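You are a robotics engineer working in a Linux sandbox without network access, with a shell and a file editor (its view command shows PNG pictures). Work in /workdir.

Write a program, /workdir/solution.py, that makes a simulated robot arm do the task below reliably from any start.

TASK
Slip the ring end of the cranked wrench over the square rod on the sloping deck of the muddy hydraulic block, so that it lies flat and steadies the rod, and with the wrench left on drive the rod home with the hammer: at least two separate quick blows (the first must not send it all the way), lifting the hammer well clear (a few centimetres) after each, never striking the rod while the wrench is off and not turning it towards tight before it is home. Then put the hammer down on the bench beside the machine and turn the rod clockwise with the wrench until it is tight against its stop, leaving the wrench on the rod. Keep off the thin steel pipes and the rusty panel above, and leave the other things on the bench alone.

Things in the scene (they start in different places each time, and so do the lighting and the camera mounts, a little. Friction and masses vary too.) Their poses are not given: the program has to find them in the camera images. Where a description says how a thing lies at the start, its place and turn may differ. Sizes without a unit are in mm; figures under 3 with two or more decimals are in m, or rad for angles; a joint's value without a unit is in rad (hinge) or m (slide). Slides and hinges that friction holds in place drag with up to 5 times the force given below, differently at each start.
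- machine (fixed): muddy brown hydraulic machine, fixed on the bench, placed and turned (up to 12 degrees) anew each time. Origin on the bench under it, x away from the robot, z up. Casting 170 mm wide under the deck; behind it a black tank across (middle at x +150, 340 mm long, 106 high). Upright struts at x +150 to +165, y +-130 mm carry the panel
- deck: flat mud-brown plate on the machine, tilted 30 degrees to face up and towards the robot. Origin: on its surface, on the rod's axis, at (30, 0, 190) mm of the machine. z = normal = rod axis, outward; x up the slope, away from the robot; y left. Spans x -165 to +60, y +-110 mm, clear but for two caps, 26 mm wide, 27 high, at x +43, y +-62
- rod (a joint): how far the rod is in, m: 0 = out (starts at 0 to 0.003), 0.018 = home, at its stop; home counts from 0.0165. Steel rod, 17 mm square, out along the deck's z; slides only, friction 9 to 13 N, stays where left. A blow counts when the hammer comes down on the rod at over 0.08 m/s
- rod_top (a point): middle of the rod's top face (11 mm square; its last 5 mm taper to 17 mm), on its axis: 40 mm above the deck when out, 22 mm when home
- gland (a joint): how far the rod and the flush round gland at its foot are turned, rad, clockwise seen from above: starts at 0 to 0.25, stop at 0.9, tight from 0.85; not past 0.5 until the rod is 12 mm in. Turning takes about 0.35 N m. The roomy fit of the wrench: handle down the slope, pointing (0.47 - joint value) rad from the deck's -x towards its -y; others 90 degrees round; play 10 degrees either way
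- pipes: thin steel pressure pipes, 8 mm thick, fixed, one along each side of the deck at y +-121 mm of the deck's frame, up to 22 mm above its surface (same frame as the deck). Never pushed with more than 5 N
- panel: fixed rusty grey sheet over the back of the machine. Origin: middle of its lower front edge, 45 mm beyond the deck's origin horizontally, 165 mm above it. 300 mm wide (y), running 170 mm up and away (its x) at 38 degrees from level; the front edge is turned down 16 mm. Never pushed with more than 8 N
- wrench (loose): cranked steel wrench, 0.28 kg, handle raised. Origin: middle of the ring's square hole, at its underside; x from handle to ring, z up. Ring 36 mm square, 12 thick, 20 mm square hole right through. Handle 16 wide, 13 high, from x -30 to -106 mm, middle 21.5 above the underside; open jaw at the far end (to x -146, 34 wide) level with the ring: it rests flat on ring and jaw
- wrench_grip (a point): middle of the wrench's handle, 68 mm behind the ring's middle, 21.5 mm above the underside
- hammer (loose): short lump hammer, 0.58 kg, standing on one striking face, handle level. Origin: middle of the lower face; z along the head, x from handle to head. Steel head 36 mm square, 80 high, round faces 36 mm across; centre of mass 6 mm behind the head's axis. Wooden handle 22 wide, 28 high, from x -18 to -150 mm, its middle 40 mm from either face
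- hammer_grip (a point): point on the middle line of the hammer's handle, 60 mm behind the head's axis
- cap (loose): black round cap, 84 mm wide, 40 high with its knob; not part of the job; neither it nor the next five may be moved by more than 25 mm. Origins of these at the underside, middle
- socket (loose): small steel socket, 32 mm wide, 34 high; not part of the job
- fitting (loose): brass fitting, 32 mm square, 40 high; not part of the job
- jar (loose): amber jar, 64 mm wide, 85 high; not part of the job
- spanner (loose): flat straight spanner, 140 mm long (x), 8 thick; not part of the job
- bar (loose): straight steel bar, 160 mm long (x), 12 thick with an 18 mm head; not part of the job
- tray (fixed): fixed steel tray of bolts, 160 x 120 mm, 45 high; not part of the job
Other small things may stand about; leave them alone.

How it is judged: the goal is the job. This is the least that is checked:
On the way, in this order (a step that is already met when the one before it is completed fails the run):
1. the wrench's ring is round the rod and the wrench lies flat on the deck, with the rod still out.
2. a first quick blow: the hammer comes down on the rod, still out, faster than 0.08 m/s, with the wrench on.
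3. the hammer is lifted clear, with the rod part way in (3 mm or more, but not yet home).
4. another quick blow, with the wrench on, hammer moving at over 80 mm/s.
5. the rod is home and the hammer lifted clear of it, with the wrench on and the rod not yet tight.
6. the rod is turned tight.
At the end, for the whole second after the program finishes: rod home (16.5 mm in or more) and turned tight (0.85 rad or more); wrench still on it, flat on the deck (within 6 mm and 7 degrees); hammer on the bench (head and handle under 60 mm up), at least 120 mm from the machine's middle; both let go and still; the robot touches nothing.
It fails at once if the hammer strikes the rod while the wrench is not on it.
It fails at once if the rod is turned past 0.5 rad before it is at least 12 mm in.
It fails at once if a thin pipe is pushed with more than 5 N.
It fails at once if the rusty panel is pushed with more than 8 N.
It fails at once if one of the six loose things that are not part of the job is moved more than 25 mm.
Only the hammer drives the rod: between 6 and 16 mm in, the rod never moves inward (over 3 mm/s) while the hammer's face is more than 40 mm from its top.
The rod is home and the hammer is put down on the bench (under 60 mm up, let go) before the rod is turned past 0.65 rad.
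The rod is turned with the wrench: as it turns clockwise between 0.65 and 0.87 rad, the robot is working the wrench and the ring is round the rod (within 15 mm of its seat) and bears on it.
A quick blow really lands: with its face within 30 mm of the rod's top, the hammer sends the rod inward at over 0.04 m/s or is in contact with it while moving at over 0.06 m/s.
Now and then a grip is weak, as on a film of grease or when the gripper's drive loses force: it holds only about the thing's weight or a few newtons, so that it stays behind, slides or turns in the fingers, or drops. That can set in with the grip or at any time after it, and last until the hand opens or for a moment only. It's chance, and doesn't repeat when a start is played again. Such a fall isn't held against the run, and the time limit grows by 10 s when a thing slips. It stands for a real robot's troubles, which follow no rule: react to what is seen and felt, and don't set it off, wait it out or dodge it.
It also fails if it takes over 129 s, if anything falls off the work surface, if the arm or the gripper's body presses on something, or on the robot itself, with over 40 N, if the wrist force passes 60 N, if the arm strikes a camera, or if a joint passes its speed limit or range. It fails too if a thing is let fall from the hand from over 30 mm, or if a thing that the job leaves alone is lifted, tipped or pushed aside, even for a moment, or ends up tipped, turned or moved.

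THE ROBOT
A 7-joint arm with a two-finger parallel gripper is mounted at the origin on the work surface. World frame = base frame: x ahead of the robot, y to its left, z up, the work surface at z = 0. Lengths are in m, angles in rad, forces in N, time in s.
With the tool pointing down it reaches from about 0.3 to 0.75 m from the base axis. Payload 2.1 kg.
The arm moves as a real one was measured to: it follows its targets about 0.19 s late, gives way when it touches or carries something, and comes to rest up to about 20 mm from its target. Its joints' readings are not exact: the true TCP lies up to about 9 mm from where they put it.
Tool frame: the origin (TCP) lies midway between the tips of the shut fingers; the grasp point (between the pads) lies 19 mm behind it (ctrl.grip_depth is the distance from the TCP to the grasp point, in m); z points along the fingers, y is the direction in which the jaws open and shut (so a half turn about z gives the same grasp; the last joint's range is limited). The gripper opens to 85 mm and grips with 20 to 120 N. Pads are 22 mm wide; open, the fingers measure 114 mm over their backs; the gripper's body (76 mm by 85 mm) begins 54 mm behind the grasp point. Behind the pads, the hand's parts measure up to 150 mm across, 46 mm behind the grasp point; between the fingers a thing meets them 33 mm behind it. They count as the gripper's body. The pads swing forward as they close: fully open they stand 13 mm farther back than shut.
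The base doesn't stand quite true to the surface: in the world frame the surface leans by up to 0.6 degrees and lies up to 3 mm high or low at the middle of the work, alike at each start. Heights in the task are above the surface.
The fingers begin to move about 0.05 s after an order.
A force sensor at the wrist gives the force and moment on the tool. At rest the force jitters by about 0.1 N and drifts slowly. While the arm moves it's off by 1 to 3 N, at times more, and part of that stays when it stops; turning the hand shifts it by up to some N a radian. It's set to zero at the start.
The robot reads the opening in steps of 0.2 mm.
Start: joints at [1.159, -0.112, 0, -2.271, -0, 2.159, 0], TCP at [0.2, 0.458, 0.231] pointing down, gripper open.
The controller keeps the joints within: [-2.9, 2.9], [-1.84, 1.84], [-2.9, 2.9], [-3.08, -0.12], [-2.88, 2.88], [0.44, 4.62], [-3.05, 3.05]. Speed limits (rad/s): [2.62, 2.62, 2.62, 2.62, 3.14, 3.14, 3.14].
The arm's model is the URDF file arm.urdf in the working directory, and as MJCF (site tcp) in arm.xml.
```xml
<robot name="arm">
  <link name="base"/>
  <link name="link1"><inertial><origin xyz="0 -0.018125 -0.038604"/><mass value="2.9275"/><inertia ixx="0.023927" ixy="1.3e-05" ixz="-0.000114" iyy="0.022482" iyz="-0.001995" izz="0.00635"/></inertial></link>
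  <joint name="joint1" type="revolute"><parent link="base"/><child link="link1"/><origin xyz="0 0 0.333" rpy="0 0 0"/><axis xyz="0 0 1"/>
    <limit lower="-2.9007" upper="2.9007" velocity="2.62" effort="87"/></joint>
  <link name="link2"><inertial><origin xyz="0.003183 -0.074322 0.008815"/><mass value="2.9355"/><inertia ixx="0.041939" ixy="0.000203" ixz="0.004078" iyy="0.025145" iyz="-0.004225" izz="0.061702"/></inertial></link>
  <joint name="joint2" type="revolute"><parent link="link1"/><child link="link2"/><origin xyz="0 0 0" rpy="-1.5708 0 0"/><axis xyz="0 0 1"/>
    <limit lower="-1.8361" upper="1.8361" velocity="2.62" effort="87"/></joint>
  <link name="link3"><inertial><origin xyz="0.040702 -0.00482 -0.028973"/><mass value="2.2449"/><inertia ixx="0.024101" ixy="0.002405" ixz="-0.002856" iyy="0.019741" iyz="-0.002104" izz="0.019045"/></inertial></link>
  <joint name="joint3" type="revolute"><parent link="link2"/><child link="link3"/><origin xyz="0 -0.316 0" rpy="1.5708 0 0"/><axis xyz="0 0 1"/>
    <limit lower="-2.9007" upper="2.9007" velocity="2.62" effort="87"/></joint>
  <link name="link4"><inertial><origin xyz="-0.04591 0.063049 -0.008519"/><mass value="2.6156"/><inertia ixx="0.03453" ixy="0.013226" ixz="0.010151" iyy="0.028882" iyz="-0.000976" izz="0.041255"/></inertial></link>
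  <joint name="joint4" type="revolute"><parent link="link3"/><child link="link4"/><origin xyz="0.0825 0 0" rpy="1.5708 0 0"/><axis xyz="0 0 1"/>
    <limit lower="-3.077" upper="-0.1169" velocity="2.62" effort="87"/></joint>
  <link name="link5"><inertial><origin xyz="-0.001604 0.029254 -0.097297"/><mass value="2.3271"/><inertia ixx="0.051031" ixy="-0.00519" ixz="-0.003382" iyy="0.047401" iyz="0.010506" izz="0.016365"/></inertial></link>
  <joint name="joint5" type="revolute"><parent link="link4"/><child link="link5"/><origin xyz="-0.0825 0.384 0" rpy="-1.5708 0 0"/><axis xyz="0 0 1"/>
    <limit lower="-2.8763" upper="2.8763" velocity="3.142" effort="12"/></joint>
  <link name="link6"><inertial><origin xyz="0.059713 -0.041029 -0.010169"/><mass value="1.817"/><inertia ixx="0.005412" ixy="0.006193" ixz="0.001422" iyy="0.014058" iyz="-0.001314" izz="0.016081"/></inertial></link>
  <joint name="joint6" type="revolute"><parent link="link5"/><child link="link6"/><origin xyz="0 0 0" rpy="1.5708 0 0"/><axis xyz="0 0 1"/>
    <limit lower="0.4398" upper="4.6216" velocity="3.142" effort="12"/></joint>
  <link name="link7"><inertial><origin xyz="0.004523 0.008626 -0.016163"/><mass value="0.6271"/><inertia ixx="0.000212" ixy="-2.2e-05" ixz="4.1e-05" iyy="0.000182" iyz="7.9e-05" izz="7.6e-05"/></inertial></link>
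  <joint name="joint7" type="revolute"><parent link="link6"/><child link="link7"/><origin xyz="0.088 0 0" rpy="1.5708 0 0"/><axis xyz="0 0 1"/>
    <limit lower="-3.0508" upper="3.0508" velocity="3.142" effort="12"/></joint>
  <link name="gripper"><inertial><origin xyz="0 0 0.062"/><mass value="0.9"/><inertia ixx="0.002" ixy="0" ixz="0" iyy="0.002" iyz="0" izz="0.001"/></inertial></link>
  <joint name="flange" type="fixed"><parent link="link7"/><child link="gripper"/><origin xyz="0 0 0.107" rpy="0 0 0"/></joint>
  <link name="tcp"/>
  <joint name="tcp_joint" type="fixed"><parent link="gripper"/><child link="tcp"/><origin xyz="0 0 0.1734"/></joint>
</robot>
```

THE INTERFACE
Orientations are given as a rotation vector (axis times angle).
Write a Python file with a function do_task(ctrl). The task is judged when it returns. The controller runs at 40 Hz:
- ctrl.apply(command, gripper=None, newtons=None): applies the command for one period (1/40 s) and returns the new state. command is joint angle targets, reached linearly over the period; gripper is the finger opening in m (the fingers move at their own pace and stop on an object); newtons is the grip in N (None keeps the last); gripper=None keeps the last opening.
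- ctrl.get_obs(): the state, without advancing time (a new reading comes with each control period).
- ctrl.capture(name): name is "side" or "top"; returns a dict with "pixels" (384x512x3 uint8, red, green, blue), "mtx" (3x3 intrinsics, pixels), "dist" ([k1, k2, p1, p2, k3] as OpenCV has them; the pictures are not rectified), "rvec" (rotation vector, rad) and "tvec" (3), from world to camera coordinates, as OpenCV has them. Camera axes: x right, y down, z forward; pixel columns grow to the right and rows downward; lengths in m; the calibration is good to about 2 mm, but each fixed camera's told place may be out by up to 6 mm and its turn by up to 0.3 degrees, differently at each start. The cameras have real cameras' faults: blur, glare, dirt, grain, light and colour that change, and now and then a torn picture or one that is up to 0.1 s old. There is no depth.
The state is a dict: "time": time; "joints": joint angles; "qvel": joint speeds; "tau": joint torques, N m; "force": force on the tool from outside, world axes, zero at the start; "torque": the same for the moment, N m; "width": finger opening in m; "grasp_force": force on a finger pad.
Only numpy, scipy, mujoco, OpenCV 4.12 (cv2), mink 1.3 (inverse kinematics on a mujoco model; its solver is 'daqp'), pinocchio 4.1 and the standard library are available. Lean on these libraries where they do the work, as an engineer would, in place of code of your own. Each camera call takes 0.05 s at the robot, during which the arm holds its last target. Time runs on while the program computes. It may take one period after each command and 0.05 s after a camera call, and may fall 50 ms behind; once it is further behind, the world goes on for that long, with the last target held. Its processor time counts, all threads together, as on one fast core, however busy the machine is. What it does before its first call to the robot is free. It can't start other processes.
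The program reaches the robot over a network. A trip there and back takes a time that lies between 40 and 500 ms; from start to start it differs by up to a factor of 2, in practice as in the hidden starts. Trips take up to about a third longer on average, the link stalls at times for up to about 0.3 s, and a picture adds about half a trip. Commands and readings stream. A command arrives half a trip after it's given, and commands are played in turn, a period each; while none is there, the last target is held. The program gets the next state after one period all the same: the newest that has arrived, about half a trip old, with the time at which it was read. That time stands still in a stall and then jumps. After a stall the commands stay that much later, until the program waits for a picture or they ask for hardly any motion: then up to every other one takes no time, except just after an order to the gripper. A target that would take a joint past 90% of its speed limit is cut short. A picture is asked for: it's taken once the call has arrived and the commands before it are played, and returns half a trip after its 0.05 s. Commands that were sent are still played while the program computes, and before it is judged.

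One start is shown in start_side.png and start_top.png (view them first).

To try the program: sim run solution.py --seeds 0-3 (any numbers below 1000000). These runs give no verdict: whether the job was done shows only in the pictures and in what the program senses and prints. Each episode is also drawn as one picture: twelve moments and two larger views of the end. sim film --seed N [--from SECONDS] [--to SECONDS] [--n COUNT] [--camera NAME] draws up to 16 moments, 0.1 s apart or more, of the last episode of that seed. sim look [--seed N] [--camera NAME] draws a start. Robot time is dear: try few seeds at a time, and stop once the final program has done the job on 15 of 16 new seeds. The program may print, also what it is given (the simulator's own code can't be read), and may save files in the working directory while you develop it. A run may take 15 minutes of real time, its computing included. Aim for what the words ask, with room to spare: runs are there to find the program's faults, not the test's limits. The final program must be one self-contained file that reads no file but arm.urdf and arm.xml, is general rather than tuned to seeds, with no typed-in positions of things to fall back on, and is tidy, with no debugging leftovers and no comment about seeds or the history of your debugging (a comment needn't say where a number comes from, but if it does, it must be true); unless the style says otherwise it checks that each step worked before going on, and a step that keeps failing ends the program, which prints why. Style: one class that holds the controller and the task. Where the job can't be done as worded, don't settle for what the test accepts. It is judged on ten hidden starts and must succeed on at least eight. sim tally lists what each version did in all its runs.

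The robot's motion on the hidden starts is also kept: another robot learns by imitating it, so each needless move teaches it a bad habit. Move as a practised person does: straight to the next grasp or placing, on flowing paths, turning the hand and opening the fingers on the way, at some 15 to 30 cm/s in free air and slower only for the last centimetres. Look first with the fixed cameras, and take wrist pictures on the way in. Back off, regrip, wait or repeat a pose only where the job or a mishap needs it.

View /workdir/start_side.png

View /workdir/start_top.png

```bash
cd /workdir; ls -la; cat arm.xml; sim --help; sim run --help; sim film --help; sim look --help; nproc; free -g; python -V
```

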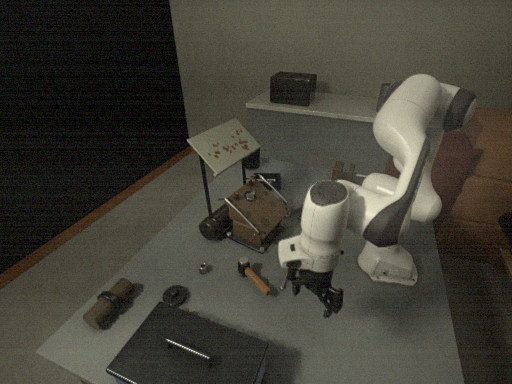

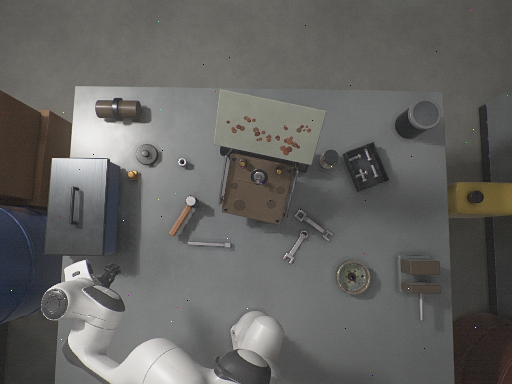

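```text
total 640
drwxr-xr-x  3 agent agent   4096 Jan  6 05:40 .
drwxr-xr-x 23 root  root    4096 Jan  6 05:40 ..
-rw-r--r--  1 agent agent   3548 Jan  1  1970 arm.urdf
-rw-r--r--  1 agent agent   2521 Jan  1  1970 arm.xml
drwxr-xr-x  2 agent agent   4096 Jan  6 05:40 pics
-rw-r--r--  1 agent agent 356896 Jan  1  1970 start_side.png
-rw-r--r--  1 agent agent 274293 Jan  1  1970 start_top.png
<mujoco model="arm">
  <compiler angle="radian" eulerseq="XYZ"/>
  <worldbody>
    <body name="link1" pos="0 0 0.333" euler="0 0 0">
      <joint name="joint1" axis="0 0 1" range="-2.9007 2.9007" armature="0.0796"/>
      <inertial pos="0 -0.018125 -0.038604" mass="2.9275" fullinertia="0.023927 0.022482 0.00635 1.3e-05 -0.000114 -0.001995"/>
      <body name="link2" pos="0 0 0" euler="-1.5708 0 0">
        <joint name="joint2" axis="0 0 1" range="-1.8361 1.8361" armature="0.0638"/>
        <inertial pos="0.003183 -0.074322 0.008815" mass="2.9355" fullinertia="0.041939 0.025145 0.061702 0.000203 0.004078 -0.004225"/>
        <body name="link3" pos="0 -0.316 0" euler="1.5708 0 0">
          <joint name="joint3" axis="0 0 1" range="-2.9007 2.9007" armature="0.0486"/>
          <inertial pos="0.040702 -0.00482 -0.028973" mass="2.2449" fullinertia="0.024101 0.019741 0.019045 0.002405 -0.002856 -0.002104"/>
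          <body name="link4" pos="0.0825 0 0" euler="1.5708 0 0">
            <joint name="joint4" axis="0 0 1" range="-3.077 -0.1169" armature="0.003"/>
            <inertial pos="-0.04591 0.063049 -0.008519" mass="2.6156" fullinertia="0.03453 0.028882 0.041255 0.013226 0.010151 -0.000976"/>
            <body name="link5" pos="-0.0825 0.384 0" euler="-1.5708 0 0">
              <joint name="joint5" axis="0 0 1" range="-2.8763 2.8763" armature="0.0366"/>
              <inertial pos="-0.001604 0.029254 -0.097297" mass="2.3271" fullinertia="0.051031 0.047401 0.016365 -0.00519 -0.003382 0.010506"/>
              <body name="link6" pos="0 0 0" euler="1.5708 0 0">
                <joint name="joint6" axis="0 0 1" range="0.4398 4.6216" armature="0.018"/>
                <inertial pos="0.059713 -0.041029 -0.010169" mass="1.817" fullinertia="0.005412 0.014058 0.016081 0.006193 0.001422 -0.001314"/>
                <body name="link7" pos="0.088 0 0" euler="1.5708 0 0">
                  <joint name="joint7" axis="0 0 1" range="-3.0508 3.0508" armature="0.0182"/>
                  <inertial pos="0.004523 0.008626 -0.016163" mass="0.6271" fullinertia="0.000212 0.000182 7.6e-05 -2.2e-05 4.1e-05 7.9e-05"/>
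                  <body name="gripper" pos="0 0 0.107" euler="0 0 0">
                    <inertial pos="0 0 0.062" mass="0.9" diaginertia="0.002 0.002 0.001"/>
                    <site name="tcp" pos="0 0 0.1734"/>
                  </body>
                </body>
              </body>
            </body>
          </body>
        </body>
      </body>
    </body>
  </worldbody>
</mujoco>usage: sim [-h] {run,look,film,tally} ...

positional arguments:
  {run,look,film,tally}

options:
  -h, --help            show this help message and exit
usage: sim run [-h] [--seeds SEEDS] [--film] program

positional arguments:
  program

options:
  -h, --help     show this help message and exit
  --seeds SEEDS
  --film
usage: sim film [-h] [--seed SEED] [--from START] [--to STOP] [--n N]
                [--camera CAMERA]

options:
  -h, --help       show this help message and exit
  --seed SEED
  --from START
  --to STOP
  --n N
  --camera CAMERA
usage: sim look [-h] [--seed SEED] [--camera CAMERA]

options:
  -h, --help       show this help message and exit
  --seed SEED
  --camera CAMERA
4
               total        used        free      shared  buff/cache   available
Mem:               7           0           7           0           0           7
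Swap:              0           0           0
Python 3.13.15
```

```bash
cd /workdir; mkdir -p data; cat > grab.py <<'E'
import numpy as np, pickle, time, os
def do_task(ctrl):
    o=ctrl.get_obs(); print(o, ctrl.grip_depth, [a for a in dir(ctrl) if not a.startswith('_')])
    D={'top':[], 'side':[], 'obs':o}
    for i in range(4):
        for n in ('top','side'):
            D[n].append(ctrl.capture(n)); print(ctrl.get_obs()['time'],end=' ')
    for n in ('top','side'): print({k:v for k,v in D[n][0].items() if k!='pixels'})
    k='%.5f'%D['top'][0]['tvec'][0]
    print('KEY',k)
    pickle.dump(D,open('data/g%s.pkl'%k,'wb'))
E
time sim run grab.py --seeds 0-3; ls data pics
```

```bash
cd /workdir; time sim look --seed 5; sim look --seed 5 --camera foo; ls pics; python -c "import cv2,mujoco,mink,scipy;print(mujoco.__version__,scipy.__version__)"; python -c "import matplotlib"; pip list 2>/dev/null
```

```text
seed 0: ran (6.03 s)
  peaks (forces smoothed over 0.04 s; joint_speed as a share of its limit): {'wrist_N': 0.03, 'joint_speed': 0.0}
  printed:
    {'time': 0.0, 'joints': array([ 1.15897546e+00, -1.09158193e-01,  4.65565825e-05, -2.27156149e+00,
           -2.43145350e-07,  2.15913682e+00,  4.58537655e-05]), 'qvel': array([-0.0013337 , -0.00073566, -0.00139959, -0.00015916,  0.0004948 ,
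            0.0021813 ,  0.00015067]), 'tau': array([-9.55438895e-02, -2.71204718e+01, -2.14266666e-01,  2.31934098e+01,
            6.61319107e-01,  2.50281663e+00,  5.32509200e-03]), 'force': array([0., 0., 0.]), 'torque': array([-0.00174354, -0.00112778, -0.00262255]), 'grasp_force': 0.0, 'width': 0.08547} 0.0187 ['PlanningError', 'apply', 'capture', 'get_obs', 'grip_depth']
    0.4 0.9917 1.5667 2.2083 2.8083 3.2917 3.975 4.5417 {'mtx': array([[370.96533333,   0.        , 257.036     ],
           [  0.        , 371.09866667, 191.57466667],
           [  0.        ,   0.        ,   1.        ]]), 'dist': array([ 8.700e-03, -5.664e-02, -3.500e-04,  8.000e-05,  3.764e-02]), 'rvec': array([ 2.14538344, -2.16101287,  0.14503866]), 'tvec': array([-0.02555318,  0.53886935,  1.36767039])}
    {'mtx': array([[278.592,   0.   , 259.244],
           [  0.   , 278.592, 194.86 ],
           [  0.   ,   0.   ,   1.   ]]), 'dist': array([0., 0., 0., 0., 0.]), 'rvec': array([ 0.4974948 , -2.5537568 ,  1.44322845]), 'tvec': array([0.46631722, 0.29678511, 1.11714057])}
    KEY -0.02555
seed 1: ran (6.09 s)
  peaks (forces smoothed over 0.04 s; joint_speed as a share of its limit): {'wrist_N': 0.03, 'joint_speed': 0.0}
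  printed:
    {'time': 0.0, 'joints': array([ 1.15900501e+00, -1.09131118e-01,  5.35637216e-06, -2.27159090e+00,
            8.10236312e-06,  2.15921496e+00, -1.25399499e-05]), 'qvel': array([-0.00113519, -0.00023154,  0.00119026,  0.00101517,  0.00066519,
            0.00115092,  0.00053958]), 'tau': array([-9.38163754e-02, -2.71076174e+01, -2.08087114e-01,  2.32087114e+01,
            6.72769595e-01,  2.50775360e+00,  5.12382753e-03]), 'force': array([0., 0., 0.]), 'torque': array([ 0.00258796, -0.00592114,  0.00175183]), 'grasp_force': 0.0, 'width': 0.08547} 0.0187 ['PlanningError', 'apply', 'capture', 'get_obs', 'grip_depth']
    0.4 1.0333 1.625 2.2583 2.8 3.4083 4.0417 4.625 {'mtx': array([[370.96533333,   0.        , 257.036     ],
           [  0.        , 371.09866667, 191.57466667],
           [  0.        ,   0.        ,   1.        ]]), 'dist': array([ 8.700e-03, -5.664e-02, -3.500e-04,  8.000e-05,  3.764e-02]), 'rvec': array([ 2.12470246, -2.16834006,  0.14860243]), 'tvec': array([-0.00286918,  0.53593732,  1.38657989])}
    {'mtx': array([[278.592,   0.   , 259.244],
           [  0.   , 278.592, 194.86 ],
           [  0.   ,   0.   ,   1.   ]]), 'dist': array([0., 0., 0., 0., 0.]), 'rvec': array([ 0.43829286, -2.55754232,  1.4211775 ]), 'tvec': array([0.47945598, 0.2724924 , 1.1401253 ])}
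    KEY -0.00287
seed 2: ran (4.28 s)
  peaks (forces smoothed over 0.04 s; joint_speed as a share of its limit): {'wrist_N': 0.03, 'joint_speed': 0.0}
  printed:
    {'time': 0.0, 'joints': array([ 1.15904477e+00, -1.09130107e-01,  2.43571752e-05, -2.27156425e+00,
           -2.40396120e-05,  2.15923867e+00,  7.14863046e-06]), 'qvel': array([ 0.00086995,  0.00031007,  0.00053813, -0.00114878,  0.00049762,
            0.00045829,  0.00011997]), 'tau': array([-9.57757868e-02, -2.71194163e+01, -2.27298949e-01,  2.31932696e+01,
            6.64840692e-01,  2.50368904e+00, -8.57891465e-03]), 'force': array([0., 0., 0.]), 'torque': array([ 0.00065177,  0.00340032, -0.00185194]), 'grasp_force': 0.0, 'width': 0.08547} 0.0187 ['PlanningError', 'apply', 'capture', 'get_obs', 'grip_depth']
    0.2583 0.6167 0.9667 1.4 1.775 2.1917 2.55 2.875 {'mtx': array([[370.96533333,   0.        , 257.036     ],
           [  0.        , 371.09866667, 191.57466667],
           [  0.        ,   0.        ,   1.        ]]), 'dist': array([ 8.700e-03, -5.664e-02, -3.500e-04,  8.000e-05,  3.764e-02]), 'rvec': array([ 2.17853106, -2.14340883,  0.17390831]), 'tvec': array([-0.03983219,  0.5417726 ,  1.39198124])}
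    {'mtx': array([[278.592,   0.   , 259.244],
           [  0.   , 278.592, 194.86 ],
           [  0.   ,   0.   ,   1.   ]]), 'dist': array([0., 0., 0., 0., 0.]), 'rvec': array([ 0.48910178, -2.55671406,  1.41985867]), 'tvec': array([0.48107127, 0.29873144, 1.15176649])}
    KEY -0.03983
seed 3: ran (6.46 s)
  peaks (forces smoothed over 0.04 s; joint_speed as a share of its limit): {'wrist_N': 0.03, 'joint_speed': 0.0}
  printed:
    {'time': 0.0, 'joints': array([ 1.15901612e+00, -1.09135423e-01, -5.15010540e-06, -2.27156761e+00,
            4.78639829e-05,  2.15919940e+00,  1.64643499e-05]), 'qvel': array([ 1.61379467e-04,  5.77976994e-04, -5.43253515e-04, -8.32727022e-04,
           -1.60039587e-04, -7.05406474e-04, -5.70551471e-05]), 'tau': array([-8.27252758e-02, -2.71139270e+01, -2.20587837e-01,  2.31815303e+01,
            6.64506503e-01,  2.51115002e+00,  7.80658434e-03]), 'force': array([0., 0., 0.]), 'torque': array([-0.0017224 , -0.00239445, -0.00366153]), 'grasp_force': 0.0, 'width': 0.08547} 0.0187 ['PlanningError', 'apply', 'capture', 'get_obs', 'grip_depth']
    0.45 1.05 1.6917 2.3167 2.925 3.525 4.2 4.9583 {'mtx': array([[370.96533333,   0.        , 257.036     ],
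           [  0.        , 371.09866667, 191.57466667],
           [  0.        ,   0.        ,   1.        ]]), 'dist': array([ 8.700e-03, -5.664e-02, -3.500e-04,  8.000e-05,  3.764e-02]), 'rvec': array([ 2.18584596, -2.13642286,  0.10848129]), 'tvec': array([-0.01363166,  0.51518967,  1.40679192])}
    {'mtx': array([[278.592,   0.   , 259.244],
           [  0.   , 278.592, 194.86 ],
           [  0.   ,   0.   ,   1.   ]]), 'dist': array([0., 0., 0., 0., 0.]), 'rvec': array([ 0.47581022, -2.53255286,  1.47576942]), 'tvec': array([0.45365723, 0.30846957, 1.13685313])}
    KEY -0.01363
4 run
data:
g-0.00287.pkl
g-0.01363.pkl
g-0.02555.pkl
g-0.03983.pkl

pics:

real	0m9.166s
user	0m0.028s
sys	0m0.003s
```

```text
picture: /workdir/pics/look_1.png
look_1.png
3.10.0 1.16.1

real	0m1.994s
user	0m0.025s
sys	0m0.004s
refused: cameras: side, top
Traceback (most recent call last):
  File "<string>", line 1, in <module>
    import matplotlib
ModuleNotFoundError: No module named 'matplotlib'
```

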